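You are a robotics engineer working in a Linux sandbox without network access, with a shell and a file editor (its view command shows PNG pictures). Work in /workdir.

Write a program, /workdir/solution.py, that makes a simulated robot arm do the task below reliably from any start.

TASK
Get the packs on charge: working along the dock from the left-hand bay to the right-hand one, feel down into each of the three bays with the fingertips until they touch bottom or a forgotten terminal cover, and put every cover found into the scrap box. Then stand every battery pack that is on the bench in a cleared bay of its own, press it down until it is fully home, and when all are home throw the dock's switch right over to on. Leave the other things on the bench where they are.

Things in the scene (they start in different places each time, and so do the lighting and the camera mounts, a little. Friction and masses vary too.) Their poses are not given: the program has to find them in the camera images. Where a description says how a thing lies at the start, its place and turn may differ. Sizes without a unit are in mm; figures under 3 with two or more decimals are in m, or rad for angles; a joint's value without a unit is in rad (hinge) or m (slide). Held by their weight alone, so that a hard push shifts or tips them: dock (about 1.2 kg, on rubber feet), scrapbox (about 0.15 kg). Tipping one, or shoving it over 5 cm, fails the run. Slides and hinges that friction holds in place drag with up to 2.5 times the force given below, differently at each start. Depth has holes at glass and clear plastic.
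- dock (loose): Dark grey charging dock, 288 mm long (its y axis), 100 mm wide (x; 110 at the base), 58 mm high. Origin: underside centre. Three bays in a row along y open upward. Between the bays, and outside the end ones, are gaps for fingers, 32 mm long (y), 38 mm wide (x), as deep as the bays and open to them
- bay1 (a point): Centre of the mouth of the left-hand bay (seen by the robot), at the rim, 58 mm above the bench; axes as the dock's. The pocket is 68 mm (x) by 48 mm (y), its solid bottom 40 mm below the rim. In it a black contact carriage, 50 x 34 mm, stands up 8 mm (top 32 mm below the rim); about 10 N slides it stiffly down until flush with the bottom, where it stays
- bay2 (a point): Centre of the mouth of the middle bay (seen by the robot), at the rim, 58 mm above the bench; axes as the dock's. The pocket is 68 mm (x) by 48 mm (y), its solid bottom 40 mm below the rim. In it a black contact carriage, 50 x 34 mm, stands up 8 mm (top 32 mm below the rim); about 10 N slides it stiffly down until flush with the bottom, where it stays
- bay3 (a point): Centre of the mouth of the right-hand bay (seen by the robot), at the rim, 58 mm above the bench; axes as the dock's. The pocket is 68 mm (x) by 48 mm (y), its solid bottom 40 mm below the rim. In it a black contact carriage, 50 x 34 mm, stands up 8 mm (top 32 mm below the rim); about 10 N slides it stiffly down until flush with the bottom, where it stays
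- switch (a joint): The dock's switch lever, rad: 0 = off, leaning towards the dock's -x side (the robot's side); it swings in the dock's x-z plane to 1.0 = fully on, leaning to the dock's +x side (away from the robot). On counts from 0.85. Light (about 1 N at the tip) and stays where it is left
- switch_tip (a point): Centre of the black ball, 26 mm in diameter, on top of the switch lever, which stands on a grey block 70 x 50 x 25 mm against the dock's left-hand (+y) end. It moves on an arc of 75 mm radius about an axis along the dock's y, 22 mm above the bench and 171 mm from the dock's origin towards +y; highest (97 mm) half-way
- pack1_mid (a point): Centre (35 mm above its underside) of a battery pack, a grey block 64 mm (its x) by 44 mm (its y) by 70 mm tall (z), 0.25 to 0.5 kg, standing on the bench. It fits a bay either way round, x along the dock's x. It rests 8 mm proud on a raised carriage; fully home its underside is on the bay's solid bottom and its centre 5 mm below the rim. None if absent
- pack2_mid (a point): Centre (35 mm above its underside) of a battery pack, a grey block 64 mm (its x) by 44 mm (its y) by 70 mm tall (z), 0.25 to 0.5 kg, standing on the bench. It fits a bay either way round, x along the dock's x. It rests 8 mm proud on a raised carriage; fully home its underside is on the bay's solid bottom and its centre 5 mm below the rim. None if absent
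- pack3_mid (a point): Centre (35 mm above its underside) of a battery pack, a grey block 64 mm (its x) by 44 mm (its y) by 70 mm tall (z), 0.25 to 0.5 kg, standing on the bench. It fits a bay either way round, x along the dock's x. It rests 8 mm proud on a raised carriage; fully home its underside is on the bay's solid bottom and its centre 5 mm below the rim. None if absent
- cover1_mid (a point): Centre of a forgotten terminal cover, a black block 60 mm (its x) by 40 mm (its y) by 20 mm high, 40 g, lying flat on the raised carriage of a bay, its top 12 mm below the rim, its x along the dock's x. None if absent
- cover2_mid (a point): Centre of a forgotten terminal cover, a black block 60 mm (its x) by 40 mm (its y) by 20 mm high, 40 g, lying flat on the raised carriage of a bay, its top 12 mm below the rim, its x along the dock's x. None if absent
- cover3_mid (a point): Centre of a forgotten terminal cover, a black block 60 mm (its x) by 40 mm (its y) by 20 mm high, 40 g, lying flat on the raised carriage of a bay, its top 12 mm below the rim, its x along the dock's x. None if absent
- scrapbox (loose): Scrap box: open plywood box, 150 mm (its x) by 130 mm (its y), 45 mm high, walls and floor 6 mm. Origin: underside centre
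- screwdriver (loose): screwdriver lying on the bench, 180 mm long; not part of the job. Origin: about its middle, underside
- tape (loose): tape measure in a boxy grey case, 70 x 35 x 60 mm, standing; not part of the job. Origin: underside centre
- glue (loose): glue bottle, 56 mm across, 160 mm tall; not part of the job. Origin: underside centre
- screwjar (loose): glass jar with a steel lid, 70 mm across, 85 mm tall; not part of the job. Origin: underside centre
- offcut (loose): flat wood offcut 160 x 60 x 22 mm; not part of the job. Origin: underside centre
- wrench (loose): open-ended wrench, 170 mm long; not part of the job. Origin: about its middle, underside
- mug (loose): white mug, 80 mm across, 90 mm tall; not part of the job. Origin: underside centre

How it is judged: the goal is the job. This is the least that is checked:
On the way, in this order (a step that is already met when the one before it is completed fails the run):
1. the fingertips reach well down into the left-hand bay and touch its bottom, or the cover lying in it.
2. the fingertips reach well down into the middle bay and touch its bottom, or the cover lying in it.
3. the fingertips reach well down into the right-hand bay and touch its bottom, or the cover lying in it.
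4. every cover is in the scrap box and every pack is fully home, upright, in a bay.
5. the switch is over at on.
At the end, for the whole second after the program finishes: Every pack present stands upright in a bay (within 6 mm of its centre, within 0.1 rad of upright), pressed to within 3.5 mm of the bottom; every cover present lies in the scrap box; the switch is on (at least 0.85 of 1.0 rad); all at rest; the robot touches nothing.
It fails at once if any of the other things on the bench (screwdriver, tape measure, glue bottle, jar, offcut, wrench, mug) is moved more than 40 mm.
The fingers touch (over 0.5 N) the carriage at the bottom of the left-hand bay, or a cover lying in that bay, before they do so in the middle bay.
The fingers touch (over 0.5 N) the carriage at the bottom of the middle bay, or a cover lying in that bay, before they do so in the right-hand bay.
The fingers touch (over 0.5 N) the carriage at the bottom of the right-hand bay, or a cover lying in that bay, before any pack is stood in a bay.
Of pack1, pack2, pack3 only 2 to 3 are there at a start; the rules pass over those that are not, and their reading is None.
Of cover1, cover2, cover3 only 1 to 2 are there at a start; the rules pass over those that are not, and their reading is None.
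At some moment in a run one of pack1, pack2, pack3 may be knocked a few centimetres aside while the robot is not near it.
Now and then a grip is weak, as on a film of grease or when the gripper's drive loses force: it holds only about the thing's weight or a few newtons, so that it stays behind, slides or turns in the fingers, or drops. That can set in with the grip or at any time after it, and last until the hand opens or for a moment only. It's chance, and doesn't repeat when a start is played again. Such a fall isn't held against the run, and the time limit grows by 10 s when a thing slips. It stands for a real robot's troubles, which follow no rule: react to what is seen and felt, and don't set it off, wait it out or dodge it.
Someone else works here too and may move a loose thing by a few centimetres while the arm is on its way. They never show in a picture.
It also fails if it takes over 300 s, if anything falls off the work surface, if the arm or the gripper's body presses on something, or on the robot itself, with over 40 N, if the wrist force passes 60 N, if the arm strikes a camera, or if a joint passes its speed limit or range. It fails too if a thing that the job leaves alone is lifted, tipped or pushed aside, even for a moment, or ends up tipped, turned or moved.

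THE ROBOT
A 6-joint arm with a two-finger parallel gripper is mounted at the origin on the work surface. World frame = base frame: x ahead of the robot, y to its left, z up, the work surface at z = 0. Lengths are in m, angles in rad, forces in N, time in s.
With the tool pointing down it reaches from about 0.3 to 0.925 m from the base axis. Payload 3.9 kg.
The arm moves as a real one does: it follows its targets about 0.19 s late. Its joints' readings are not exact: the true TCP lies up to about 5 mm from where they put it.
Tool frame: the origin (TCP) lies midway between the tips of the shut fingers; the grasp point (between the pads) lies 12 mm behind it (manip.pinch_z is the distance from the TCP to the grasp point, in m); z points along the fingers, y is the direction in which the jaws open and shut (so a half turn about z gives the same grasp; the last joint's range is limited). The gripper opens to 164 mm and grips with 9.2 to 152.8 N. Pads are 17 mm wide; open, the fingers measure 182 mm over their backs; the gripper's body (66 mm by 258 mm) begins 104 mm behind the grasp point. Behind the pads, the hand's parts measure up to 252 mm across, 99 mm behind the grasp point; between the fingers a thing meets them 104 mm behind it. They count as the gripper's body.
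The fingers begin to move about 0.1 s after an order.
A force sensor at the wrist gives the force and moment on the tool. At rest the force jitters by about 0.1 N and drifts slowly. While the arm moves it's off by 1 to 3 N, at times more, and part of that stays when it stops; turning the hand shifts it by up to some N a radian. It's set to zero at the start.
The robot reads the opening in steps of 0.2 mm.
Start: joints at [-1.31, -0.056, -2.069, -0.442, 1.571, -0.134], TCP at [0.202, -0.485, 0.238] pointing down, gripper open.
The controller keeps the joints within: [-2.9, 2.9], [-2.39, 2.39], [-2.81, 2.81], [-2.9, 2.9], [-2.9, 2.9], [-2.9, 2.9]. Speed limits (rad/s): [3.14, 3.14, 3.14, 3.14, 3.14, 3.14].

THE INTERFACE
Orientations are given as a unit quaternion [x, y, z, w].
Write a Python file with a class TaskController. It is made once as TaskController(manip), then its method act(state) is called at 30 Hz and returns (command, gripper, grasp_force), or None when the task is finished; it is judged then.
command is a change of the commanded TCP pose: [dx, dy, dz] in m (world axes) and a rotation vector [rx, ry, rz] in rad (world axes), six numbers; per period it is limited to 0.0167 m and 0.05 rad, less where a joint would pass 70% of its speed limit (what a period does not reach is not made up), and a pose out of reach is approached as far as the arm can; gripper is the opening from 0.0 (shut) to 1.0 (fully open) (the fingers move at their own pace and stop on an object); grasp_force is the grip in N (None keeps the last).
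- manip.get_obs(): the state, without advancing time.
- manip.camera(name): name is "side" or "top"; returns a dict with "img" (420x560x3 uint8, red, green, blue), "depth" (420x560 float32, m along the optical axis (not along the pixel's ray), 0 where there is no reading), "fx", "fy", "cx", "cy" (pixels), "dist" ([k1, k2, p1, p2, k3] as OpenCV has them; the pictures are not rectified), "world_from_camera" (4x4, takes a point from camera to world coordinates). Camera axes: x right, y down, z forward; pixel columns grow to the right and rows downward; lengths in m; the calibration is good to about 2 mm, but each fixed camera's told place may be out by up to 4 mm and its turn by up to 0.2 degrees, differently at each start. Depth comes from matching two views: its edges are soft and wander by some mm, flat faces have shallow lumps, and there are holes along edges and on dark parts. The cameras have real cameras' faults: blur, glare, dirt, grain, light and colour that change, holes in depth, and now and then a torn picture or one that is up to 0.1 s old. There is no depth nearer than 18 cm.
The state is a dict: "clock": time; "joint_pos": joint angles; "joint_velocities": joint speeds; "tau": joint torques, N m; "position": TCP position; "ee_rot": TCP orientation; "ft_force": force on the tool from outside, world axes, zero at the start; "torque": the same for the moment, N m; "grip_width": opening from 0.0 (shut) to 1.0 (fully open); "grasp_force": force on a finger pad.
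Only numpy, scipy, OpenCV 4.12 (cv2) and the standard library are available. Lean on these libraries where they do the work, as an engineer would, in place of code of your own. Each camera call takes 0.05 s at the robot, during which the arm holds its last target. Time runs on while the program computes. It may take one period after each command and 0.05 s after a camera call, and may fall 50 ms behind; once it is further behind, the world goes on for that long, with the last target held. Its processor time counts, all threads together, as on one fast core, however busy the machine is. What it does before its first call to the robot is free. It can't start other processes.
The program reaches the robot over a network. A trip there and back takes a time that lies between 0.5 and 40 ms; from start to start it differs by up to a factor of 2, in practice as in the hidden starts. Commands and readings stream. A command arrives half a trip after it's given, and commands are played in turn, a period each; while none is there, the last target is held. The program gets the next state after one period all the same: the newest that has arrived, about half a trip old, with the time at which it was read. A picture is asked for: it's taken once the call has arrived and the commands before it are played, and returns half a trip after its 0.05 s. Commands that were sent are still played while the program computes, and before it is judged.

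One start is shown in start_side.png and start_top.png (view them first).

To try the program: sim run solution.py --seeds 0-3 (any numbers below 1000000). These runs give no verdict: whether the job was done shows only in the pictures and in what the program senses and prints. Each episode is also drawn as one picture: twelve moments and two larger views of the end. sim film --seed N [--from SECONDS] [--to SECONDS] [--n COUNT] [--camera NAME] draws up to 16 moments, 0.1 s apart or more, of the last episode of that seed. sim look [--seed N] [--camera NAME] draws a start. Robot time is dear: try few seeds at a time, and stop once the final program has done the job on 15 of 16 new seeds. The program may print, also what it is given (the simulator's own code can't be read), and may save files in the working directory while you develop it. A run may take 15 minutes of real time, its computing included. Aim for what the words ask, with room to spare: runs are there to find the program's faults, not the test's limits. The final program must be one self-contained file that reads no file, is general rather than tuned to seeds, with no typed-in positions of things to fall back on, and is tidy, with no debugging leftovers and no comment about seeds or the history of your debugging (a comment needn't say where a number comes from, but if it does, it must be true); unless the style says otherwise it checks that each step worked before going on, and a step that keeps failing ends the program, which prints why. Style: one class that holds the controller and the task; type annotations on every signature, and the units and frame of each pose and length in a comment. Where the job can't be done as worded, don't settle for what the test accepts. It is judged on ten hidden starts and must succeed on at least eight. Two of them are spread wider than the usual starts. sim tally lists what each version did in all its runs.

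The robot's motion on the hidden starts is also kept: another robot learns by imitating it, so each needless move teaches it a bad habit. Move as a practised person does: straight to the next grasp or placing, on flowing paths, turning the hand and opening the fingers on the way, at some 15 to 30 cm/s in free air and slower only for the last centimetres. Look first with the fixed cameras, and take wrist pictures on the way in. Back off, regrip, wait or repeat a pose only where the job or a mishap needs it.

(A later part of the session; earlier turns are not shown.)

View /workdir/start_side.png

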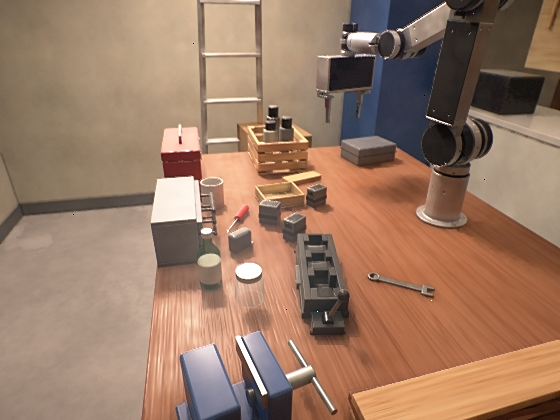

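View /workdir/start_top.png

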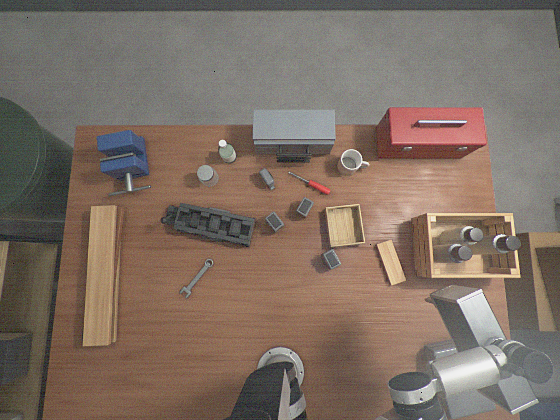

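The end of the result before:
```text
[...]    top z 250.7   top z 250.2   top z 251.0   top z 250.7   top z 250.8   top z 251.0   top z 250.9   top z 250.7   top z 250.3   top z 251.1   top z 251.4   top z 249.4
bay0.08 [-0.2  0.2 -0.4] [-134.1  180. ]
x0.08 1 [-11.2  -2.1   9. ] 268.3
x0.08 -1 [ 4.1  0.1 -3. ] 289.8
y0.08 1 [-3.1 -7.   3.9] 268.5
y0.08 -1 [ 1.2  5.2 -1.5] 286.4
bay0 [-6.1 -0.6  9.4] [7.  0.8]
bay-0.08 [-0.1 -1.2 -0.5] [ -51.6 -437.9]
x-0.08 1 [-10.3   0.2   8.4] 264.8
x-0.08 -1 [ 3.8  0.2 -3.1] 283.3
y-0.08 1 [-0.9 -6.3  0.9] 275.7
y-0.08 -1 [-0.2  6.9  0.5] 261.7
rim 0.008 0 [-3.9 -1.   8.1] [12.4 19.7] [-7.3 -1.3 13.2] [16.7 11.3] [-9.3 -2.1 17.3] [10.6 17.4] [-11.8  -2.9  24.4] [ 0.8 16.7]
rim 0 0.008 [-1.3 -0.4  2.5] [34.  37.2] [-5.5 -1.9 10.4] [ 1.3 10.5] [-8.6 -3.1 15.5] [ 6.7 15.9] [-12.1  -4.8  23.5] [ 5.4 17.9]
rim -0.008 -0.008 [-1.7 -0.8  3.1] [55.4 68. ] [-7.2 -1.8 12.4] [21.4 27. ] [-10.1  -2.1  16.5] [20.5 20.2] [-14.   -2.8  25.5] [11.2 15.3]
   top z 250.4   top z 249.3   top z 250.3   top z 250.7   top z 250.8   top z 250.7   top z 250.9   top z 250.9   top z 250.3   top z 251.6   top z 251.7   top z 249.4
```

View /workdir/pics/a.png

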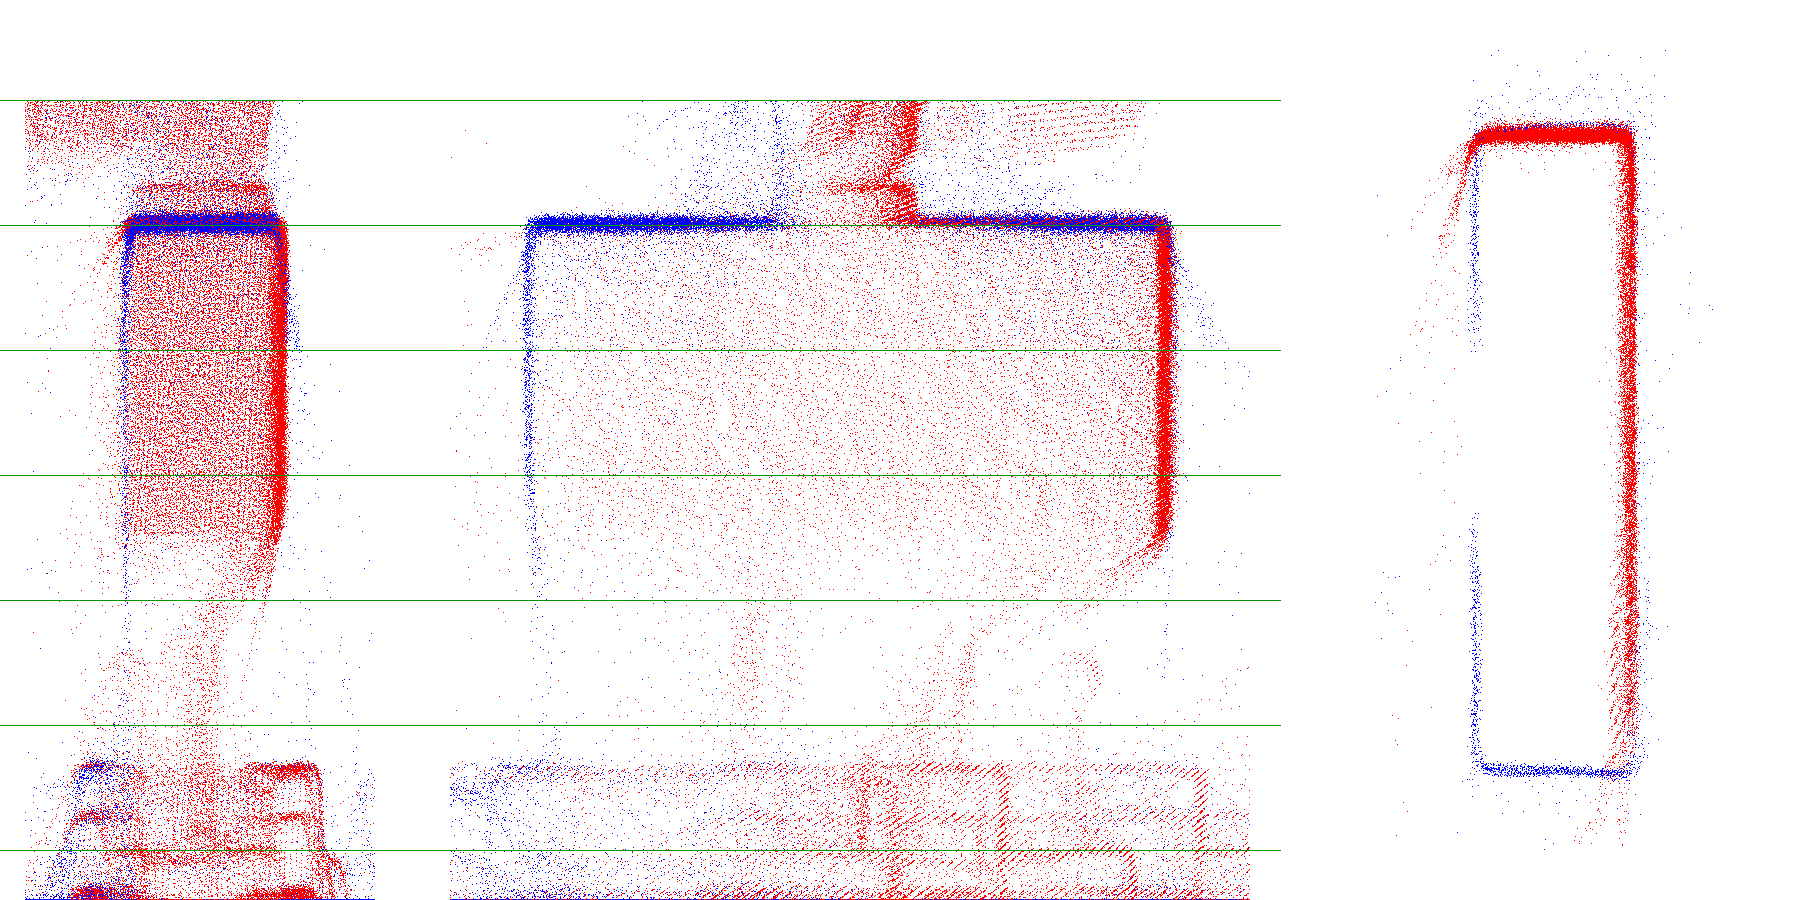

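```bash
cd /workdir; cat > solution.py <<'E'
"""Clear a charging dock of terminal covers, load it with battery packs and switch it on.

Units are m, rad, N and s throughout.
  pose:   [x, y, z, yaw] of a thing's underside centre, in the world frame as the cameras see it.
  target: [x, y, z, rx, ry, yaw] of the TCP, in the base frame as the arm reads it. The tool points
          down, is turned by yaw about z and is then leant by the world rotation vector [rx, ry, 0].
  solid:  rows [x0, y0, z0, x1, y1, z1] of blocks, in the thing's own frame.
"""
from collections import deque
from typing import Any, Callable, Generator, Optional, Sequence

import cv2
import numpy as np
from scipy.spatial.transform import Rotation

Array = np.ndarray
Script = Generator[None, None, Any]  # each yield lets one control period pass
Leg = tuple[Array, float]  # a target and the speed towards it, m/s
Thing = dict[str, Any]  # "solid", "pose", and the "level" (m above the bench) and "band" (+- m) of its top

PERIOD = 1 / 30  # s
CRUISE, NEAR, CREEP = 0.28, 0.12, 0.02  # m/s: in free air, in the last centimetres, into contact
ACCELERATION = 0.9  # m/s^2
TURN_LENGTH = 0.22  # m of path that one rad of turning counts for
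TRIES = 4

# Heights above the bench and places in the dock's frame, m.
RIM, COVER_TOP, CARRIAGE_TOP, BAY_BOTTOM = 0.058, 0.046, 0.026, 0.018
BAYS = (0.08, 0.0, -0.08)  # y, from the left-hand bay to the right-hand one
BAY_PLAY = 0.002  # on each side of a centred pack
LEVER_Y, LEVER_Z, LEVER_LENGTH, BALL_RADIUS = 0.171, 0.022, 0.075, 0.013
PACK_SIZE = np.array([0.064, 0.044, 0.070])
COVER_SIZE = np.array([0.060, 0.040, 0.020])
BOX_FLOOR = 0.006

# The hand, m, in a frame at the TCP with z up and y along the jaws' travel.
FULL_OPENING, FINGER_THICKNESS, PAD_HALF = 0.164, 0.009, 0.0085
BODY_HALF, BODY_UNDERSIDE = np.array([0.033, 0.129]), 0.110
PACK_GRIP_HEIGHT = 0.047  # TCP above a pack's underside: the fingertips stay above the rim

# Solids, written in mm.
HAND = np.array([[-32, -128, 122, 32, 128, 248]]) / 1000  # the body's casing, as depth pictures show it
PACK = np.array([[-32, -22, 0, 32, 22, 70]]) / 1000
BOX = np.array([[-75, -65, 0, 75, 65, 6]]
               + [[x, -65, 0, x + 6, 65, 45] for x in (-75, 69)]
               + [[-75, y, 0, 75, y + 6, 45] for y in (-65, 59)]) / 1000
DOCK = np.array([[-50, -144, 0, 50, 144, 18], [-55, -144, 0, 55, 144, 10], [-35, 144, 0, 35, 194, 25]]
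                + [[x, -144, 0, x + 16, 144, 58] for x in (-50, 34)]
                + [[-50, y, 0, 50, y + 8, 58] for y in (-144, 136)]
                + [[x, y, 0, x + 15, y + 32, 58] for x in (-34, 19) for y in (-136, -56, 24, 104)]) / 1000

CELL = 0.004  # m, pitch of the search grid
WORK_CENTRE, WORK_RADIUS = np.array([0.55, 0.0]), 0.56  # m, world: the square that is searched
MATCH = 1.2  # least template score (of 2) that counts as a find


class TaskController:
    """Runs the job as a generator: it queues smooth paths, and act() plays one step of them a period."""

    def __init__(self, manip: Any) -> None:
        self.manip = manip
        self.script = self._job()
        self.state: dict[str, Any] = {}
        self.forces: deque[Array] = deque(maxlen=14)  # recent wrist forces, N, world axes
        self.target: Optional[Array] = None  # as last commanded
        self.step = np.zeros(6)  # the target's last change
        self.path: deque[Array] = deque()
        self.opening = FULL_OPENING  # m
        self.later_opening: Optional[tuple[float, float]] = None  # (TCP height from which it holds, opening), m
        self.grip_force = 35.0  # N
        self.held: Optional[float] = None  # width of the thing in the fingers, m
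        self.cameras: dict[str, dict[str, Any]] = {}
        self.scene = np.empty(0)  # world point of each top-camera pixel without the robot, m; NaN if unknown
        self.bias = np.zeros(3)  # arm's reading less the cameras' view of the TCP at the dock, m
        self.sightings: list[Array] = []  # single measurements of that bias in x and y, m
        self.dock: Thing = {}
        self.box: Thing = {}
        self.packs: list[Thing] = []  # those on the bench
        self.loaded: list[float] = []  # dock-frame y of the bays that hold a pack, m
        self.scrapped = 0

    def act(self, state: dict[str, Any]) -> Optional[tuple[Array, float, float]]:
        self.state = state
        self.forces.append(np.asarray(state["ft_force"]))
        if self.target is None:
            tool = Rotation.from_quat(state["ee_rot"]).as_matrix()
            self.target = np.r_[state["position"], 0.0, 0.0, np.arctan2(tool[1, 0], tool[0, 0])]
        try:
            next(self.script)
        except StopIteration:
            return None
        except RuntimeError as error:
            print(f"Giving up: {error}")
            return None
        if self.later_opening and state["position"][2] >= self.later_opening[0]:
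            self.opening, self.later_opening = self.later_opening[1], None
        before, self.target = self.target, self.path.popleft() if self.path else self.target
        self.step = self.target - before
        turn = (self._attitude(self.target) * self._attitude(before).inv()).as_rotvec()
        return np.r_[self.step[:3], turn], self.opening / FULL_OPENING, self.grip_force

    # ------------------------------------------------------------------ the job

    def _job(self) -> Script:
        covers_seen = yield from self._survey()
        for bay, seen in zip(BAYS, covers_seen):
            if (yield from self._feel(bay, seen)):
                yield from self._scrap_cover(bay, sum(covers_seen) == 1)
        for bay in BAYS[-len(self.packs):]:  # far bays first, so that no pack is carried over another
            yield from self._load(bay)
        yield from self._throw_switch()
        print("Done: covers scrapped, packs home, switch on.")

    def _feel(self, bay: float, cover_seen: bool) -> Script:
        """Touch down in the bay at dock-frame y = bay; return whether a cover lies in it."""
        for _ in range(TRIES):
            expected = COVER_TOP if cover_seen else CARRIAGE_TOP
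            margin = 0.001 if self.sightings else 0.006  # m; the first touch calibrates the height

            def legs() -> list[Leg]:
                return [(self._at(self.dock["pose"], 0, bay, expected + margin), NEAR),
                        (self._at(self.dock["pose"], 0, bay, BAY_BOTTOM - 0.01), CREEP)]

            yield from self._travel(legs, self.dock, opening=0.0)
            touched = yield from self._guard()
            x, y, height = self._local(self.dock["pose"], self._tcp())
            if touched and height < COVER_TOP + 0.008 and np.hypot(x, y - bay) < 0.01:
                cover = height > (COVER_TOP + CARRIAGE_TOP) / 2
                if not self.sightings:
                    self.bias[2] = height - (COVER_TOP if cover else CARRIAGE_TOP)
                yield from self._calibrate()
                return cover
            yield from self._stand_back(self.dock["pose"])
        raise RuntimeError("the fingertips do not get down into a bay")

    def _scrap_cover(self, bay: float, only_one: bool) -> Script:
        """Take the cover that the fingertips have just touched to the scrap box."""
        drop = 0.005  # m from the TCP down to the cover's underside
        self.opening = COVER_SIZE[1] + 0.022
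        self._plan([(self._at(self.dock["pose"], 0, bay, COVER_TOP + 0.005), NEAR)])
        yield from self._await_opening(0.012)
        self._plan([(self._at(self.dock["pose"], 0, bay, CARRIAGE_TOP + drop), 0.07)])
        for _ in range(TRIES):
            yield from self._guard(settle=0.002)
            if (yield from self._grip(COVER_SIZE[1])) and (yield from self._put_in_box(drop, only_one)):
                return
            raise RuntimeError("TODO cover")
        raise RuntimeError("a cover cannot be brought to the scrap box")

    def _put_in_box(self, drop: float, only_one: bool) -> Script:
        """Lay the held cover, whose underside is drop m below the TCP, in the box; False if it is lost."""
        x = 0.0 if only_one else (0.031, -0.031)[self.scrapped % 2]  # m, box frame: two lie side by side

        def legs() -> list[Leg]:
            spot = self._at(self.box["pose"], x, -0.4 * x, BOX_FLOOR + drop + 0.005)
            spot[2] = max(spot[2], self._headroom(spot, self._obstacles()))
            return [(spot, NEAR)]

        yield from self._travel(legs, self.box, drop=drop)
        yield from self._guard(settle=0.004)
        if self._lost():
            return False
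        yield from self._release()
        self.scrapped += 1
        return True

    def _load(self, bay: float) -> Script:
        """Stand a pack from the bench in the bay at dock-frame y = bay and press it home."""
        for _ in range(TRIES):
            pack = min(self.packs, key=lambda p: self._pack_grasp(p)["cost"])
            hold = yield from self._pick(pack)
            if hold is not None:
                self.packs = [p for p in self.packs if p is not pack]
                if (yield from self._insert(bay, hold)):
                    yield from self._seat(bay, hold)
                    return
            raise RuntimeError("TODO pack")
        raise RuntimeError("a pack cannot be brought into its bay")

    def _pack_grasp(self, pack: Thing) -> dict[str, Any]:
        """The best grasp on a standing pack, with a cost that also favours the packs near the dock."""
        grasp = self._choose_grasp(pack["pose"], PACK_SIZE, PACK_GRIP_HEIGHT)
        grasp["cost"] += np.linalg.norm(pack["pose"][:2] - self.target[:2])
        return grasp

    def _pick(self, pack: Thing) -> Script:
        """Grip a standing pack. Return its pose in the hand's frame, or None if that fails."""
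        grasp: dict[str, Any] = {}

        def legs() -> list[Leg]:
            grasp.update(self._pack_grasp(pack))
            self.later_opening = (self._tcp()[2] + 0.025, grasp["opening"])
            return [(grasp["target"] + [0, 0, 0.03, 0, 0, 0], CRUISE), (grasp["target"], 0.07)]

        yield from self._travel(legs, pack)
        if (yield from self._guard(settle=0.002)):
            return None
        self.opening = 0.0
        yield
        hand = yield from self._sight_hand()
        if not (yield from self._grip(grasp["width"])):
            return None
        self._forget(pack["pose"], PACK_SIZE)
        along = self._local(hand, pack["pose"][:3])[0]  # the jaws centre it the other way
        return np.array([along, 0.0, -self._tcp()[2], grasp["turn"]])

    def _holding(self, hold: Array, x: float, y: float, z: float) -> Array:
        """The target that puts the held pack's underside centre at dock-frame (x, y, z)."""
        target = self._at(self.dock["pose"], x, y, z, hold[3])
        target[:3] -= self._rz(target[5]) @ hold[:3]
        return target

    def _insert(self, bay: float, hold: Array) -> Script:
        """Carry the held pack to the bay and bring its underside in past the rim; return whether it is."""
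        def legs() -> list[Leg]:
            return [(self._holding(hold, 0, bay, RIM + 0.004), NEAR),
                    (self._holding(hold, 0, bay, RIM - 0.008), CREEP)]

        yield from self._travel(legs, self.dock, drop=-hold[2], flow_on=True)
        blocked = yield from self._guard()
        if blocked and not self._lost():
            hold[2] = RIM - self._tcp()[2]
            blocked = not (yield from self._corner_in(bay, hold))
        return not blocked and not self._lost()

    def _corner_in(self, bay: float, hold: Array) -> Script:
        """For a pack that met the rim: dip one corner in, feel for the two walls and stand it up there."""
        self.grip_force = 80.0
        axes = self._rz(self.dock["pose"][3])
        lean = axes @ [0.18, -0.13, 0.0]  # rad, world: lowers the corner at the dock's -x and -y
        depth, inset = 0.0035, 0.005  # m
        corner = axes @ [-PACK_SIZE[0] / 2, -PACK_SIZE[1] / 2, 0.0]  # m, world axes, from the underside centre
        arm = -self._rz(self.target[5]) @ hold[:3] - corner  # from that corner to the TCP
        swing = np.r_[Rotation.from_rotvec(lean).apply(arm) - arm, lean[:2], 0.0]

        def leaning(shift: Array, z: float) -> Array:
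            return self._holding(hold, shift[0], bay + shift[1], z) + swing

        shift = np.array([inset, inset])  # m, dock frame
        self._plan([(self._holding(hold, 0, bay, RIM + 0.004), NEAR), (leaning(shift, RIM + 0.004), NEAR)])
        yield from self._finish(0.004)
        self._plan([(leaning(shift, RIM - depth), CREEP)])
        if (yield from self._guard(settle=0.001)):
            return False
        for axis in (0, 1):
            reach = shift - np.eye(2)[axis] * (2 * inset + 0.008)
            self._plan([(leaning(shift, RIM - depth), CREEP), (leaning(reach, RIM - depth), 0.012)])
            if not (yield from self._guard(push=-axes[:, axis], limit=2.5)):
                return False
            offset = (self.state["position"] - leaning(np.zeros(2), RIM - depth)[:3]) @ axes
            shift[axis] = offset[axis] + BAY_PLAY - 0.15 * depth  # the leaning side meets the rim first
        self._plan([(leaning(shift, RIM - depth), CREEP), (self._holding(hold, shift[0], bay + shift[1], RIM - depth), 0.08)])
        if (yield from self._guard(limit=10.0, settle=0.001)):
            return False
        jaws = self._rz(self.target[5])[:, 1]  # an error along the jaws is not this grip's: it holds for the next
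        self.bias += jaws * (jaws @ axes[:, :2] @ shift)
        return True

    def _seat(self, bay: float, hold: Array) -> Script:
        """Press the pack home in the grip, let go, and press with the fingertips if that left doubt."""
        self.grip_force = 80.0
        home = yield from self._press(BAY_BOTTOM - hold[2])
        self.loaded.append(bay)
        yield from self._release()
        top = BAY_BOTTOM + PACK_SIZE[2]
        for _ in range(TRIES):
            if home:
                return
            self._plan([(self._at(self.dock["pose"], 0, bay, top + 0.018, hold[3]), NEAR)])
            yield from self._finish(0.003)
            self.opening = 0.0
            yield from self._await_opening(0.004)
            home = yield from self._press(top)
        raise RuntimeError("a pack does not go home in its bay")

    def _press(self, home: float) -> Script:
        """Push down, giving way sideways; return whether a hard stop is met with the TCP home m high."""
        self.path.clear()
        rest = np.median(self.forces, axis=0)
        while True:
            force = self.forces[-1] - rest
            to_go = self.target[2] - self.bias[2] - home
            if force[2] > 30.0 or to_go < -0.011:
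                break
            speed = 0.06 if to_go > 0.008 and force[2] < 5.0 else 0.018 if to_go > -0.002 and force[2] < 26.0 else 0.007
            sideways = 2.5e-5 * (force[:2] - np.clip(force[:2], -1.5, 1.5))  # m a period
            self.path.append(self.target + np.r_[sideways, -speed * PERIOD, 0, 0, 0])
            yield
        seated = force[2] > 30.0 and abs(self._tcp()[2] - home) < 0.003
        self._halt()
        yield
        return seated

    def _throw_switch(self) -> Script:
        """Sweep the lever's ball over with the side of the shut fingertips."""
        throw = LEVER_LENGTH * np.sin(0.5)  # m, dock x of the ball at either end
        gap = BALL_RADIUS + PAD_HALF  # m from the TCP to the ball's centre when they touch
        height = 0.079
        for _ in range(TRIES):
            def spot(x: float, z: float) -> Array:
                return self._at(self.dock["pose"], x, LEVER_Y, z, symmetry=np.pi / 2)

            def legs() -> list[Leg]:
                return [(spot(-throw - gap - 0.014, height), 0.18), (spot(throw - gap - 0.005, height), NEAR),
                        (spot(throw - gap + 0.007, height), CREEP)]

            yield from self._travel(legs, self.dock, opening=0.0)
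            yield from self._guard(push=self._rz(self.dock["pose"][3])[:, 0], limit=5.5, settle=0.002)
            x = self._local(self.dock["pose"], self._tcp())[0]
            self._plan([(spot(x - 0.012, height + 0.01), NEAR), (spot(x - 0.02, 0.15), CRUISE)])
            yield from self._finish(0.005)
            angle = self._lever_angle()
            if angle is None:
                angle = 0.5 + np.arcsin(np.clip((x + gap) / LEVER_LENGTH, -1, 1))
            if angle > 0.9:
                return
            yield from self._stand_back(self.dock["pose"])
        raise RuntimeError("the switch does not go over")

    def _stand_back(self, site: Array) -> Script:
        """Swing the empty hand aside until the top camera sees the world point site, and look again."""
        raise RuntimeError("TODO stand back")
        yield

    # ------------------------------------------------------------------ fingers

    def _width(self) -> float:
        return self.state["grip_width"] * FULL_OPENING

    def _lost(self) -> bool:
        return self.held is not None and self._width() < self.held - 0.004

    def _await_opening(self, tolerance: float) -> Script:
        """Wait until the fingers are within tolerance m of the ordered opening, 1.5 s at most."""
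        for _ in range(45):
            if abs(self._width() - self.opening) < tolerance:
                return
            yield

    def _grip(self, width: float) -> Script:
        """Shut the fingers; return whether they stop on something about width m across."""
        self.opening, self.later_opening, self.grip_force = 0.0, None, 35.0
        widths: deque[float] = deque(maxlen=3)
        for _ in range(45):
            widths.append(self._width())
            still = len(widths) == 3 and np.ptp(widths) < 0.0005
            if still and self.state["grasp_force"] > 1.0 or self._width() < width - 0.008:
                break
            yield
        self.held = self._width() if abs(self._width() - width) < 0.006 else None
        return self.held is not None

    def _release(self) -> Script:
        self.opening, self.held = (self.held or self._width()) + 0.012, None
        yield from self._await_opening(0.007)

    def _choose_grasp(self, pose: Array, size: Array, height: float) -> dict[str, Any]:
        """How to grip a block of this size (m) from above, the TCP height m above the bench."""
        points = self._obstacles()
        points = points[points[:, 2] > height - 0.004]
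        points = points[np.any(np.abs(self._local(pose, points)[:, :2]) > size[:2] / 2 + 0.005, axis=1)]
        options = []
        for turn, width in ((0.0, size[1]), (np.pi / 2, size[0])):
            near = self._local(pose + [0, 0, 0, turn], points)
            for slide in (0.0, 0.01, -0.01):  # m along the gripped faces
                beside = np.abs(near[np.abs(near[:, 0] - slide) < PAD_HALF + 0.006, 1])
                room = beside.min(initial=1.0) - width / 2 - FINGER_THICKNESS  # m free beside a finger
                target = self._at(pose + [0, 0, 0, turn], slide, 0, height - pose[2])
                cost = (0.3 * turn + 20 * abs(slide) + 150 * max(0.0, 0.016 - room)
                        + 10 * (self._headroom(target, points) > target[2]))
                options.append({"target": target, "turn": turn, "width": width, "cost": cost,
                                "opening": width + 2 * np.clip(room / 2, 0.004, 0.015)})
        return min(options, key=lambda option: option["cost"])

    # ------------------------------------------------------------------ motion

    @staticmethod
    def _rz(yaw: float) -> Array:
        return np.array([[np.cos(yaw), -np.sin(yaw), 0], [np.sin(yaw), np.cos(yaw), 0], [0, 0, 1]])

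    @staticmethod
    def _attitude(target: Array) -> Rotation:
        return Rotation.from_rotvec([target[3], target[4], 0]) * Rotation.from_rotvec([0, 0, target[5]])

    def _local(self, pose: Array, points: Array) -> Array:
        """World points in the frame of the pose."""
        return (points - pose[:3]) @ self._rz(pose[3])

    def _tcp(self) -> Array:
        """The TCP's position in the world frame as the cameras see it."""
        return self.state["position"] - self.bias

    def _at(self, pose: Array, x: float, y: float, z: float, turn: float = 0.0, symmetry: float = np.pi) -> Array:
        """The target at (x, y, z) in the pose's frame, turned from it by turn, give or take symmetry."""
        position = pose[:3] + self._rz(pose[3]) @ [x, y, z] + self.bias
        yaws = pose[3] + turn + symmetry * np.arange(-4, 5)
        yaws = yaws[np.abs(yaws - np.arctan2(position[1], position[0])) < 2.4]  # the last joint's range
        return np.r_[position, 0.0, 0.0, yaws[np.argmin(np.abs(yaws - self.target[5]))]]

    def _obstacles(self) -> Array:
        """World points on whatever stands on the bench, with the loaded packs and the lever."""
        points = self.scene[self.scene[..., 2] > 0.015]
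        outline = np.array([[x, y, 0.0] for x in (-0.032, 0, 0.032) for y in (-0.022, 0.022)])
        extra = [outline + [0, bay, CARRIAGE_TOP + PACK_SIZE[2]] for bay in self.loaded]
        extra.append([[-0.036, LEVER_Y, 0.102]])
        pose = self.dock["pose"]
        return np.vstack([points, np.vstack(extra) @ self._rz(pose[3]).T + pose[:3]])

    def _headroom(self, target: Array, points: Array) -> float:
        """The lowest target height at which the gripper's body clears the world points."""
        points = points[points[:, 2] > BODY_UNDERSIDE - 0.01]
        near = np.abs(self._local(target[[0, 1, 2, 5]], points + self.bias)[:, :2])
        under = points[np.all(near < BODY_HALF + 0.012, axis=1), 2]
        return under.max(initial=0.0) + 0.008 - BODY_UNDERSIDE + self.bias[2]

    def _route(self, legs: list[Leg], drop: float, flow_on: bool = False) -> float:
        """Plan up, across and down into the legs, clearing all with a load drop m below the TCP.

        Returns the height of the TCP from which the way across is free.
        """
        start, end = self.target, legs[0][0]
        points = self._obstacles()
        line = end[:2] - start[:2]
        along = np.clip((points[:, :2] - start[:2]) @ line / (line @ line + 1e-9), 0, 1)
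        aside = np.linalg.norm(points[:, :2] - start[:2] - along[:, None] * line, axis=1)
        clear = points[aside < (0.06 if self.held or self._width() > 0.01 else 0.035), 2].max(initial=0.03)
        clear += drop + 0.006 + self.bias[2]
        points = points[aside < 0.16]
        clear = max(clear, end[2], *(self._headroom(start + s * (end - start), points) for s in np.linspace(0, 1, 14)))
        arch = min(0.03, 0.2 * np.linalg.norm(line))
        way = [(np.r_[end[:2], clear + arch, end[3:]], CRUISE), (np.r_[end[:2], clear, end[3:]], CRUISE)]
        if start[2] < clear:
            way = [(np.r_[start[:2], z, start[3:]], CRUISE) for z in (clear, clear + arch)] + way
        self._plan(way + legs, flow_on)
        return clear

    def _plan(self, legs: Sequence[Leg], flow_on: bool = False) -> None:
        """Replace the path by one through the legs, with rounded corners and bounded acceleration."""
        scale = np.array([1, 1, 1, TURN_LENGTH, TURN_LENGTH, TURN_LENGTH])
        knots, limits = [self.target * scale], []
        for target, speed in legs:
            if np.linalg.norm(target * scale - knots[-1]) > 2e-4:
                knots.append(target * scale)
                limits.append(speed)
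        self.path.clear()
        if not limits:
            return
        spans = np.diff(knots, axis=0)
        lengths = np.linalg.norm(spans, axis=1)
        units = spans / lengths[:, None]
        bends = np.r_[False, np.sum(units[:-1] * units[1:], axis=1) < 0.999, False]
        cuts = np.minimum(lengths / np.maximum(1, bends[:-1] * 1 + bends[1:]), 0.09)
        cuts = np.where(np.array(limits) < CRUISE, np.minimum(cuts, 0.012), cuts)  # slow legs are in tight places
        t = np.linspace(0, 1, 40)[:, None]
        pieces, caps = [], []
        for i, limit in enumerate(limits):
            first, last = knots[i] + bends[i] * cuts[i] * units[i], knots[i + 1] - bends[i + 1] * cuts[i] * units[i]
            pieces.append(first + t * (last - first))
            caps.append(np.full(len(t), limit))
            if bends[i + 1]:
                onward = knots[i + 1] + cuts[i + 1] * units[i + 1]
                pieces.append((1 - t) ** 2 * last + 2 * t * (1 - t) * knots[i + 1] + t ** 2 * onward)
                caps.append(np.linspace(limit, limits[i + 1], len(t)))
        points, speeds = np.vstack(pieces), np.concatenate(caps)
        distinct = np.r_[True, np.linalg.norm(np.diff(points, axis=0), axis=1) > 1e-7]
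        points, speeds = points[distinct], speeds[distinct]
        gaps = np.linalg.norm(np.diff(points, axis=0), axis=1)
        distance = np.r_[0, np.cumsum(gaps)]
        curvature = np.linalg.norm(np.diff(np.diff(points, axis=0) / gaps[:, None], axis=0), axis=1) / gaps[1:]
        speeds[1:-1] = np.minimum(speeds[1:-1], np.sqrt(1.5 * ACCELERATION / (curvature + 1e-6)))
        speeds[0] = np.clip(self.step * scale @ units[0] / PERIOD, 0, speeds[0])
        speeds[-1] *= flow_on
        ramp = 2 * ACCELERATION * distance
        squares = np.minimum.accumulate(speeds ** 2 - ramp) + ramp
        squares = np.minimum.accumulate((squares + ramp)[::-1])[::-1] - ramp
        speeds = np.sqrt(np.maximum(squares, 1e-6))
        times = np.r_[0, np.cumsum(2 * gaps / (speeds[1:] + speeds[:-1]))]
        ticks = np.arange(PERIOD, times[-1] + PERIOD, PERIOD)
        self.path.extend(np.column_stack([np.interp(ticks, times, axis) for axis in points.T]) / scale)

    def _halt(self) -> None:
        """Drop the path and take the target back to where the arm is."""
        self.path.clear()
        self.path.append(np.r_[self.state["position"], self.target[3:]])

    def _finish(self, tolerance: float) -> Script:
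        """Play the path, and wait (1 s at most) until the arm is within tolerance m of its end."""
        while self.path:
            yield
        for _ in range(30):
            if np.linalg.norm(self.state["position"] - self.target[:3]) < tolerance:
                return
            yield

    def _guard(self, push: Sequence[float] = (0, 0, -1), limit: float = 4.0, settle: float = np.inf) -> Script:
        """Play the path until something resists the world direction push with limit N; return whether it did."""
        waited = 0
        while self.path or (waited < 30 and np.linalg.norm(self.state["position"] - self.target[:3]) > settle):
            waited += not self.path
            change = self.forces[-1] - np.median(list(self.forces)[:-5], axis=0)
            fast = np.linalg.norm(self.state["position"] - self.target[:3]) > 0.012  # the sensor is noisier then
            if -change @ push > limit + 3.0 * fast or np.linalg.norm(change) > limit + 10.0 or self._lost():
                self._halt()
                return True
            yield
        return False

    def _travel(self, legs: Callable[[], list[Leg]], goal: Thing, drop: float = 0.0,
                opening: Optional[float] = None, flow_on: bool = False) -> Script:
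        """Set off for the legs, and return as the way down begins. A look on the way in re-aims them."""
        first = legs()
        clear = self._route(first, drop, flow_on)
        if opening is not None:
            self.later_opening = (clear - 0.01, opening)
        end = first[0][0]
        if np.linalg.norm(end[:2] - self.target[:2]) < 0.1:
            return
        while np.linalg.norm(end[:2] - self.target[:2]) > 0.04 and not self._lost():
            yield
        if not self._lost() and (yield from self._look(goal, ("side",))):
            self._route(legs(), drop, flow_on)

    # ------------------------------------------------------------------ vision

    def _depth(self, name: str, count: int = 1) -> Array:
        """The median of count depth pictures, m; NaN where there is no reading."""
        pictures = [self.manip.camera(name) for _ in range(count)]
        stack = np.sort([picture["depth"] for picture in pictures], axis=0)
        middle = np.minimum((count + (stack == 0).sum(axis=0)) // 2, count - 1)
        depth = np.take_along_axis(stack, middle[None], axis=0)[0]
        depth[depth == 0] = np.nan
        if name not in self.cameras:
            self.cameras[name] = self._level_camera(pictures[0], depth)
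        return depth

    @staticmethod
    def _level_camera(picture: dict[str, Any], depth: Array) -> dict[str, Any]:
        """A camera's model, its tilt and height put right so that it sees the bench at z = 0."""
        matrix = np.array([[picture["fx"], 0, picture["cx"]], [0, picture["fy"], picture["cy"]], [0, 0, 1]])
        pixels = np.indices(depth.shape, dtype=np.float32)[::-1].reshape(2, -1).T
        flat = cv2.undistortPoints(pixels[:, None].copy(), matrix, picture["dist"]).reshape(*depth.shape, 2)
        rays = np.dstack([flat, np.ones(depth.shape)])
        turn, origin = picture["world_from_camera"][:3, :3], picture["world_from_camera"][:3, 3].copy()
        bench = (rays * depth[..., None])[::3, ::3].reshape(-1, 3) @ turn.T + origin
        bench = bench[np.all(np.abs(bench - [0.5, 0, 0]) < [0.35, 0.6, 0.015], axis=1)]
        for tolerance in (0.007, 0.004, 0.004):
            terms = np.c_[bench[:, :2], np.ones(len(bench))]
            plane = np.linalg.lstsq(terms, bench[:, 2], rcond=None)[0]
            bench = bench[np.abs(terms @ plane - bench[:, 2]) < tolerance]
        level = Rotation.from_rotvec([-plane[1], plane[0], 0]).as_matrix()
        origin[2] = -np.mean((bench - origin) @ level[2])
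        turn = level @ turn
        return {"matrix": matrix, "turn": turn, "origin": origin, "rays": (rays @ turn.T).astype(np.float32)}

    def _points(self, name: str, depth: Array) -> Array:
        """The world point of each pixel."""
        return self.cameras[name]["rays"] * depth[..., None] + self.cameras[name]["origin"].astype(np.float32)

    def _render(self, name: str, depth: Array, solid: Array, pose: Array) -> Optional[dict[str, Array]]:
        """Ray-cast the solid in a window of the picture and blur it as the camera does; None if out of view."""
        camera = self.cameras[name]
        bounds = np.stack([solid[:, :3].min(axis=0), solid[:, 3:].max(axis=0)], axis=1)
        corners = np.stack(np.meshgrid(*bounds), axis=-1).reshape(-1, 3) @ self._rz(pose[3]).T + pose[:3]
        image = (corners - camera["origin"]) @ camera["turn"] @ camera["matrix"].T
        image = image[:, :2] / image[:, 2:]
        (u0, v0), (u1, v1) = np.maximum([image.min(axis=0) - 5, image.max(axis=0) + 7], 0).astype(int)
        rays, seen = camera["rays"][v0:v1, u0:u1], depth[v0:v1, u0:u1]
        if min(seen.shape) < 8:
            return None
        fine = cv2.resize(rays, None, fx=2, fy=2)
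        inverse = 1 / (self._rz(-pose[3]).astype(np.float32) @ fine.reshape(-1, 3).T + np.float32(1e-9))
        nearest = np.full(inverse.shape[1], np.inf, np.float32)
        for block in (solid.reshape(-1, 2, 3) - self._local(pose, camera["origin"])).astype(np.float32):
            low, high = block[0, :, None] * inverse, block[1, :, None] * inverse
            entry, leave = np.minimum(low, high).max(axis=0), np.maximum(low, high).min(axis=0)
            np.minimum(nearest, entry, out=nearest, where=entry < leave)
        nearest = nearest.reshape(fine.shape[:2])
        hit = np.isfinite(nearest)
        behind = cv2.dilate(np.nan_to_num(seen), np.ones((9, 9)))
        behind = np.clip(behind, cv2.erode(np.where(hit, nearest, 9)[::2, ::2], np.ones((9, 9))), 2.0)
        model = np.where(hit, nearest, cv2.resize(behind, None, fx=2, fy=2))
        model, cover = (cv2.GaussianBlur(cv2.resize(layer, seen.shape[::-1], interpolation=cv2.INTER_AREA), (0, 0), 0.9)
                        for layer in (model, hit.astype(np.float32)))
        return {"model": model, "cover": cover, "seen": np.minimum(seen, 2.0), "rays": rays}

    def _fit(self, views: dict[str, Array], solid: Array, pose: Array, free: Sequence[int] = (0, 1, 3)) -> Script:
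        """Refine the free parts of a pose by robust Gauss-Newton steps on the depth pictures."""
        pose, free = pose.copy(), list(free)
        for _ in range(6):
            normal, pull = np.diag([1e4, 1e4, 1e4, 10.0]), np.zeros(4)
            for name, depth in views.items():
                view = self._render(name, depth, solid, pose)
                if view is None:
                    continue
                camera = self.cameras[name]
                use = (view["cover"] > 0.05) & np.isfinite(view["seen"])
                slope = np.stack(np.gradient(view["model"])[::-1], axis=-1)[use]  # m a pixel
                rays, distance = view["rays"][use], cv2.erode(view["model"], np.ones((5, 5)))[use]
                # Change of each pixel's depth for a world shift of the surface that it shows.
                across = slope * np.diag(camera["matrix"])[:2] / distance[:, None]
                along = view["cover"][use] + np.sum(across * (rays @ camera["turn"])[:, :2], axis=1)
                shift = np.c_[-across, along] @ camera["turn"].T
                lever = rays * distance[:, None] + camera["origin"] - pose[:3]
                jacobian = np.c_[shift, lever[:, 0] * shift[:, 1] - lever[:, 1] * shift[:, 0]]
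                error = (view["seen"] - view["model"])[use]
                variance = 0.004 ** 2 + 0.6 ** 2 * np.sum(slope ** 2, axis=1)  # depth noise and wandering edges
                weight = 1 / variance / (1 + error ** 2 / variance / 4) ** 2
                normal += jacobian.T @ (jacobian * weight[:, None])
                pull += jacobian.T @ (weight * error)
                yield
            change = np.linalg.solve(normal[np.ix_(free, free)], pull[free])
            pose[free] += change
            if np.abs(change[:2]).max() < 1e-4:
                break
        return pose

    def _search(self, views: dict[str, Array], thing: Thing, centre: Array, radius: float, yaws: Array,
                count: int = 1, taken: Sequence[Thing] = ()) -> Script:
        """Match the outline of the thing's top around a world point; return the best (pose, score) pairs."""
        half = int(radius / CELL)
        grid = np.array([[CELL, 0, centre[0] - half * CELL], [0, CELL, centre[1] - half * CELL], [0, 0, thing["level"]]])
        evidence = np.zeros((2 * half + 1, 2 * half + 1), np.float32)  # + a surface at that level, - free space
        for name, depth in views.items():
            camera = self.cameras[name]
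            warp = camera["matrix"] @ camera["turn"].T @ (grid - np.outer(camera["origin"], [0, 0, 1]))
            height = camera["rays"][..., 2] * depth + np.float32(camera["origin"][2] - thing["level"])
            height = cv2.warpPerspective(height, warp, evidence.shape, borderValue=np.nan,
                                         flags=cv2.INTER_NEAREST | cv2.WARP_INVERSE_MAP)
            vote = (np.abs(height) < thing["band"]).astype(np.float32) - (height < -thing["band"] - 0.008)
            evidence = np.where(evidence == 0, vote, evidence)
        top = thing["solid"][thing["solid"][:, 5] == thing["solid"][:, 5].max()]
        span = int(np.hypot(*top[:, 3:5].max(axis=0)) / CELL) + 4
        cells = np.stack(np.meshgrid(*[np.arange(-span, span + 1) * CELL] * 2), axis=-1)
        scores = []
        for index, yaw in enumerate(yaws):
            x, y = np.moveaxis(cells @ self._rz(yaw)[:2, :2], -1, 0)
            outside = np.min([np.maximum.reduce([b[0] - x, x - b[3], b[1] - y, y - b[4]]) for b in top], axis=0)
            inner, ring = outside < 0, (outside > 0.005) & (outside < 0.014)
            kernel = (inner / inner.sum() - ring / ring.sum()).astype(np.float32)
            scores.append(cv2.filter2D(evidence, -1, kernel, borderType=cv2.BORDER_CONSTANT))
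            if index % 10 == 9:
                yield
        score, best_yaw = np.max(scores, axis=0), np.argmax(scores, axis=0)
        places = np.stack(np.meshgrid(*[np.arange(-half, half + 1) * CELL] * 2), axis=-1) + centre[:2]
        found, known = [], [other["pose"] for other in taken]
        for _ in range(count):
            for pose in known:
                score[np.linalg.norm(places - pose[:2], axis=-1) < 0.036] = -1
            cell = np.unravel_index(score.argmax(), score.shape)
            known = [np.r_[places[cell], 0.0, yaws[best_yaw[cell]]]]
            found.append((known[0], score[cell]))
        return found

    def _survey(self) -> Script:
        """Find the dock, the box and the packs; return for each bay whether it seems to hold a cover."""
        half_turn = np.arange(-15, 15) * np.pi / 30
        self.dock = {"solid": DOCK, "level": RIM, "band": 0.007}
        self.box = {"solid": BOX, "level": 0.038, "band": 0.013}  # its thin walls look lower than they are
        pack = {"solid": PACK, "level": PACK_SIZE[2], "band": 0.005}
        for _ in range(TRIES):
            top = {"top": self._depth("top", 3)}
            finds = []
            for thing, count in ((self.dock, 1), (self.box, 1), (pack, 3)):
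                found = self._hurry(self._search(top, thing, WORK_CENTRE, WORK_RADIUS, half_turn, count))
                finds.append([self._hurry(self._fit(top, thing["solid"], pose)) for pose, score in found if score > MATCH])
            if finds[0] and finds[1] and len(finds[2]) >= 2:
                break
            yield
        else:
            raise RuntimeError("the dock, the scrap box and at least two packs are not all in view")
        self.dock["pose"], self.box["pose"] = finds[0][0], finds[1][0]
        self.packs = [dict(pack, pose=pose) for pose in finds[2]]
        points = self._points("top", top["top"])
        self.scene = np.full_like(points, np.nan)
        self._map(points)

        inside = self._local(self.dock["pose"], points.reshape(-1, 3))
        covers = [bool(np.median(inside[(np.abs(inside[:, 0]) < 0.018) & (np.abs(inside[:, 1] - bay) < 0.01), 2])
                       > (COVER_TOP + CARRIAGE_TOP) / 2) for bay in BAYS]
        contents = [[-0.030, bay - 0.020, 0, 0.030, bay + 0.020, COVER_TOP] if cover else
                    [-0.025, bay - 0.017, 0, 0.025, bay + 0.017, CARRIAGE_TOP] for bay, cover in zip(BAYS, covers)]
        solid = np.vstack([DOCK, contents])
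        self.dock["pose"] = self._hurry(self._fit(top, solid, self.dock["pose"]))
        from_side = self._hurry(self._fit({"side": self._depth("side", 2)}, solid, self.dock["pose"]))
        mismatch = (self.dock["pose"] - from_side)[:2]
        self.cameras["side"]["origin"][:2] += mismatch
        self.bias[:2] = -mismatch / 2  # until the hand is seen, trust both cameras alike
        self.dock["pose"][3] = (self.dock["pose"][3] + from_side[3]) / 2
        return covers

    @staticmethod
    def _hurry(script: Script) -> Any:
        """Run a computation to its end without letting periods pass."""
        try:
            while True:
                next(script)
        except StopIteration as end:
            return end.value

    def _robot_mask(self, points: Array) -> Array:
        """The top-camera pixels, given as world points, that show the robot or lie along its edges."""
        x, y, z = np.moveaxis(points, -1, 0)
        tcp = self._tcp()
        heading = tcp[:2] / np.linalg.norm(tcp[:2])
        arm = (z > 0.2) & (np.abs(x * heading[1] - y * heading[0]) < 0.2) & (x * heading[0] + y * heading[1] < np.linalg.norm(tcp[:2]) + 0.15)
        cos, sin = np.cos(self.target[5]), np.sin(self.target[5])
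        dx, dy = x - np.float32(tcp[0]), y - np.float32(tcp[1])
        hand = (np.abs(dx * cos + dy * sin) < 0.05) & (np.abs(dy * cos - dx * sin) < 0.15) & (z > tcp[2] - 0.05)
        return cv2.dilate((arm | hand).astype(np.uint8), np.ones((9, 9))) > 0

    def _map(self, points: Array) -> None:
        """Enter the top camera's world points in the scene, where the robot does not hide it."""
        fresh = np.isfinite(points[..., 2]) & ~self._robot_mask(points)
        np.copyto(self.scene, points, where=fresh[..., None])

    def _forget(self, pose: Array, size: Array) -> None:
        """Take a block of this size (m), which the hand now holds, out of the scene."""
        near = np.abs(self._local(pose, self.scene.reshape(-1, 3))[:, :2])
        self.scene.reshape(-1, 3)[np.all(near < size[:2] / 2 + 0.007, axis=1), 2] = pose[2]

    def _seen_through(self, views: dict[str, Array], solid: Array, pose: Array) -> float:
        """The largest share of the solid that a picture shows to be empty space."""
        shares = [0.0]
        for name, depth in views.items():
            view = self._render(name, depth, solid, pose)
            if view is not None:
                beyond = view["seen"] > cv2.dilate(view["model"], np.ones((3, 3))) + 0.01
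                shares.append(np.sum(beyond & (view["cover"] > 0.9)) / max(1, np.sum(view["cover"] > 0.9)))
        return max(shares)

    def _relocate(self, thing: Thing, views: dict[str, Array]) -> Script:
        """Find again a thing that is not where it was; return whether it is found."""
        old, solid = thing["pose"], thing["solid"]
        radius = 0.1 + np.abs(solid[:, :2]).max()
        yaws = old[3] + (np.arange(-12, 12) * np.pi / 24 if solid is PACK else np.arange(-6, 7) * 0.08)
        others = [pack for pack in self.packs if pack is not thing and solid is PACK]
        (pose, score), = yield from self._search(views, thing, old, radius, yaws, taken=others)
        pose = yield from self._fit(views, solid, pose)
        found = score > 0.6 and self._seen_through(views, solid, pose) < 0.5 * self._seen_through(views, solid, old)
        if found:
            thing["pose"] = pose
        return found

    def _look(self, thing: Thing, names: Sequence[str]) -> Script:
        """See whether the thing is still in its place, and find it again if not; return whether it has moved."""
        views = {name: self._depth(name) for name in names}
        if self._seen_through(views, thing["solid"], thing["pose"]) < 0.04:
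            return False
        rest = list(self.path)
        self.path.clear()
        views = {name: self._depth(name, 2) for name in ("top", "side")}
        if self._seen_through(views, thing["solid"], thing["pose"]) > 0.04 and self._hurry(self._relocate(thing, views)):
            self._map(self._points("top", views["top"]))
        self.step[:] = 0
        yield
        return True

    def _sight_hand(self) -> Script:
        """With the hand not moving sideways, update the scene and return the hand's pose as the cameras see it."""
        views = {name: self._depth(name) for name in ("top", "side")}
        guess = np.r_[self._tcp(), self.target[5]]
        self._map(self._points("top", views["top"]))
        yield
        for thing in self.packs + [self.box]:
            if self._seen_through({"top": views["top"]}, thing["solid"], thing["pose"]) > 0.04:
                yield from self._relocate(thing, views)
        pose = self._hurry(self._fit(views, HAND, guess, free=(0, 1, 2, 3)))
        return pose if np.linalg.norm(pose[:3] - guess[:3]) < 0.015 else guess

    def _calibrate(self) -> Script:
        """Measure how far the arm's reading is from what the cameras see, with the hand at the dock."""
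        reading = self.state["position"][:2]
        yield
        hand = yield from self._sight_hand()
        self.sightings.append(reading - hand[:2])
        self.bias[:2] = np.mean(self.sightings, axis=0)

    def _lever_angle(self) -> Optional[float]:
        """The switch's angle, rad, from the side camera's view of its ball; None if that is not seen."""
        points = self._local(self.dock["pose"], self._points("side", self._depth("side")).reshape(-1, 3))
        x, y, z = (points - [0, LEVER_Y, LEVER_Z]).T
        ball = (np.hypot(np.hypot(x, z) - LEVER_LENGTH, y) < BALL_RADIUS + 0.003) & (z > 0.05)
        return 0.5 + float(np.median(np.arctan2(x[ball], z[ball]))) if ball.sum() > 25 else None
E
cat > t4.py <<'E'
import pickle,time,numpy as np
from solution import *
np.set_printoptions(precision=1,suppress=True,linewidth=200)
class M:
    def __init__(s,d): s.d=d; s.i=0
    def camera(s,n): s.i+=1; return s.d[n][s.i%len(s.d[n])]
for f,gt in(('530',((-.25,81.45),(-1.3,-80.4))),('572',((5.5,77.8),(4.6,-83.6)))):
  log,pics,info=pickle.load(open('data/e_%s.pkl'%f,'rb'))
  c=TaskController(M(info['first'])); c.state=log[0][3]; c.target=np.r_[c.state['position'],0,0,-1.17]
  t=time.time(); print(c._hurry(c._survey()),time.time()-t,c.dock['pose']*1e3,c.bias*1e3)
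  for g,y in zip(gt,(.08,-.08)):
    print('GT bias',(info['dock'][:3]+c._rz(info['dock'][3])@np.r_[g,0]/1e3-c.dock['pose'][:3]-c._rz(c.dock['pose'][3])@[0,y,0])*1e3)
  for tag,st,s,tp in pics:
    R=Rotation.from_quat(st['ee_rot']).as_matrix(); g=np.r_[st['position'],np.arctan2(R[1,0],R[0,0])]
    V={k:np.where(p['depth']>0,p['depth'],np.nan).astype('f4') for k,p in(('top',tp),('side',s))}
    t=time.time(); r=[(g-c._hurry(c._fit({k:V[k] for k in ks},HAND,g,(0,1,2,3))))*1e3 for ks in(['top'],['side'],['top','side'])]
    print(tag,*r,'%.3f'%((time.time()-t)/2),np.array([100*c._seen_through({k:V[k]},th['solid'],th['pose']) for k in V for th in [c.dock,c.box]+c.packs]))
E
OMP_NUM_THREADS=1 python t4.py
```

```text
[False, False, True] 0.6458427906036377 [ 529.5  247.3    0.  -213.8] [-1.6 -1.5  0. ]
GT bias [-0.5  1.4  0. ]
GT bias [-0.3 -0.6  0. ]
 [-1.6  1.5 -3.   0.1] [-3.6 -0.9 -4.  -1.8] [-3.2 -0.4 -3.8  1.7] 0.014 [0.  0.  0.  0.  0.  0.  0.1 0.  0.  0. ]
bay0.08 [-1.5  1.2 -2.5 -1.1] [-3.6 -0.9 -3.3 -8.2] [-3.2 -0.4 -3.1 -4.6] 0.012 [0. 0. 0. 0. 0. 0. 0. 0. 0. 0.]
bay0.08 [-1.5  1.3 -3.3 -5.4] [-3.3 -0.2 -4.3 -7.3] [-3.  -0.  -4.  -4.6] 0.011 [0.  0.1 0.  0.  0.  0.  0.  0.  0.  0. ]
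bay0 [-1.3  2.2 -3.1  0.7] [-3.7 -0.7 -4.3 -5.9] [-3.1 -0.3 -3.9 -0.6] 0.011 [0.  0.2 0.  0.  0.  0.  0.  0.  0.  0. ]
bay0 [-1.1  1.4 -3.1 -4.8] [-3.1 -0.5 -4.3 -1.7] [-2.7 -0.  -3.9  0.6] 0.011 [0. 0. 0. 0. 0. 0. 0. 0. 0. 0.]
bay-0.08 [-1.   0.8 -3.1 -7.8] [-2.5 -1.  -3.9  3. ] [-2.2 -0.6 -3.6  1.9] 0.010 [0. 0. 0. 0. 0. 0. 0. 0. 0. 0.]
bay-0.08 [-1.6  0.2 -3.3 -6. ] [-2.6 -1.  -4.4 -4.4] [-2.3 -0.8 -4.  -2.7] 0.010 [0. 0. 0. 0. 0. 0. 0. 0. 0. 0.]
pack [-2.1 -1.3 -3.2  5.2] [-3.  -2.2 -2.9 -5.8] [-2.8 -1.9 -3.2 -2.3] 0.009 [ 5.1  0.   0.   0.   0.  15.5  0.1  0.   0.   0. ]
pack [-1.4 -2.4 -2.7  5.3] [-1.8 -2.1 -5.5 -5.3] [-1.5 -2.2 -3.8 -0.2] 0.009 [ 4.9  0.   0.   0.   0.  16.3  0.   0.   0.   0. ]
pack [-1.7 -2.5 -3.6  9.4] [-1.4 -2.3 -3.4  8.3] [-1.5 -2.4 -3.6  8.4] 0.008 [ 5.4  0.   0.   0.   0.  15.8  0.   0.   0.   0. ]
lift [-2.2 -1.9 -3.9  5.8] [-3.2 -1.7 -2.8 -7.9] [-2.9 -1.8 -3.7 -2.2] 0.009 [ 5.2  0.   0.   0.   0.  15.5  0.  75.1  0.   0. ]
lift [-2.   0.3 -1.8  1.8] [-3.2 -1.1 -4.  -1.3] [-2.7 -0.8 -3.3  2.1] 0.011 [ 0.7  0.  99.5  0.   0.  12.8  0.2 63.6  0.   0. ]
[True, True, False] 0.6109681129455566 [572.1 258.5   0.  198.3] [ 1.7 -1.2  0. ]
GT bias [ 5.2 -1.4  0. ]
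GT bias [ 5.  -2.9  0. ]
 [ 3.8 -1.2 -2.8 -8. ] [ 1.9 -3.7 -2.4 -5.7] [ 2.1 -3.3 -2.4 -4.1] 0.015 [0. 0. 0. 0. 0. 0. 0. 0.]
bay0.08 [ 3.9 -0.4 -1.6 -4.7] [ 1.9 -3.6 -3.5 -5.1] [ 2.2 -3.1 -3.  -2.9] 0.013 [0. 0. 0. 0. 0. 0. 0. 0.]
bay0.08 [ 4.2  0.2 -3.  -8.3] [ 2.5 -3.4 -2.5 -6. ] [ 2.8 -2.9 -2.5 -3.8] 0.014 [0. 0. 0. 0. 0. 0. 0. 0.]
bay0 [ 3.6 -0.6 -3.3  0.3] [ 2.6 -3.5 -2.7 -4.7] [ 2.8 -3.1 -2.8 -1.5] 0.012 [0. 0. 0. 0. 0. 0. 0. 0.]
bay0 [ 4.1 -2.2 -3.3 -1. ] [ 2.8 -3.6 -2.6  1.3] [ 3.  -3.4 -2.7  3.1] 0.012 [0. 0. 0. 0. 0. 0. 0. 0.]
bay-0.08 [ 3.6 -0.7 -3.   3.1] [ 2.4 -3.7 -2.6 -1.8] [ 2.8 -3.3 -2.7  1.3] 0.011 [0. 0. 0. 0. 0. 0. 0. 0.]
bay-0.08 [ 4.1 -1.4 -3.4 -8.1] [ 2.9 -3.7 -2.6  3. ] [ 3.1 -3.4 -2.7  1.9] 0.012 [0. 0. 0. 0. 0. 0. 0. 0.]
pack [ 3.  -4.  -3.4 -1. ] [  2.   -6.9  -2.  -14.5] [ 2.7 -5.5 -2.9 -6. ] 0.013 [40.4  0.   0.   0.  56.   0.1  0.   0. ]
pack [ 2.  -4.3 -2.7 -1.8] [  2.2  -5.4  -2.  -15.3] [ 2.2 -5.  -2.5 -7.3] 0.012 [40.8  0.   0.   0.  55.9  0.   0.   0. ]
pack [ 2.5 -5.3 -3.8  1. ] [  3.   -5.7  -2.1 -12.6] [ 2.9 -5.7 -3.1 -5.5] 0.010 [40.9  0.   0.   0.  57.   0.   0.   0. ]
lift [ 2.  -4.2 -4.4 -1.1] [  1.4  -6.8  -2.2 -15.6] [ 2.  -5.5 -3.7 -6. ] 0.012 [ 41.    0.    4.8 100.   55.8   0.   95.1  79.1]
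lift [ 3.6 -1.8 -1.8 -0. ] [ 2.4 -4.  -2.1  0.3] [ 2.7 -3.6 -2.   1.8] 0.014 [10.7  0.  96.2 99.4 48.6  0.   0.   0. ]
```

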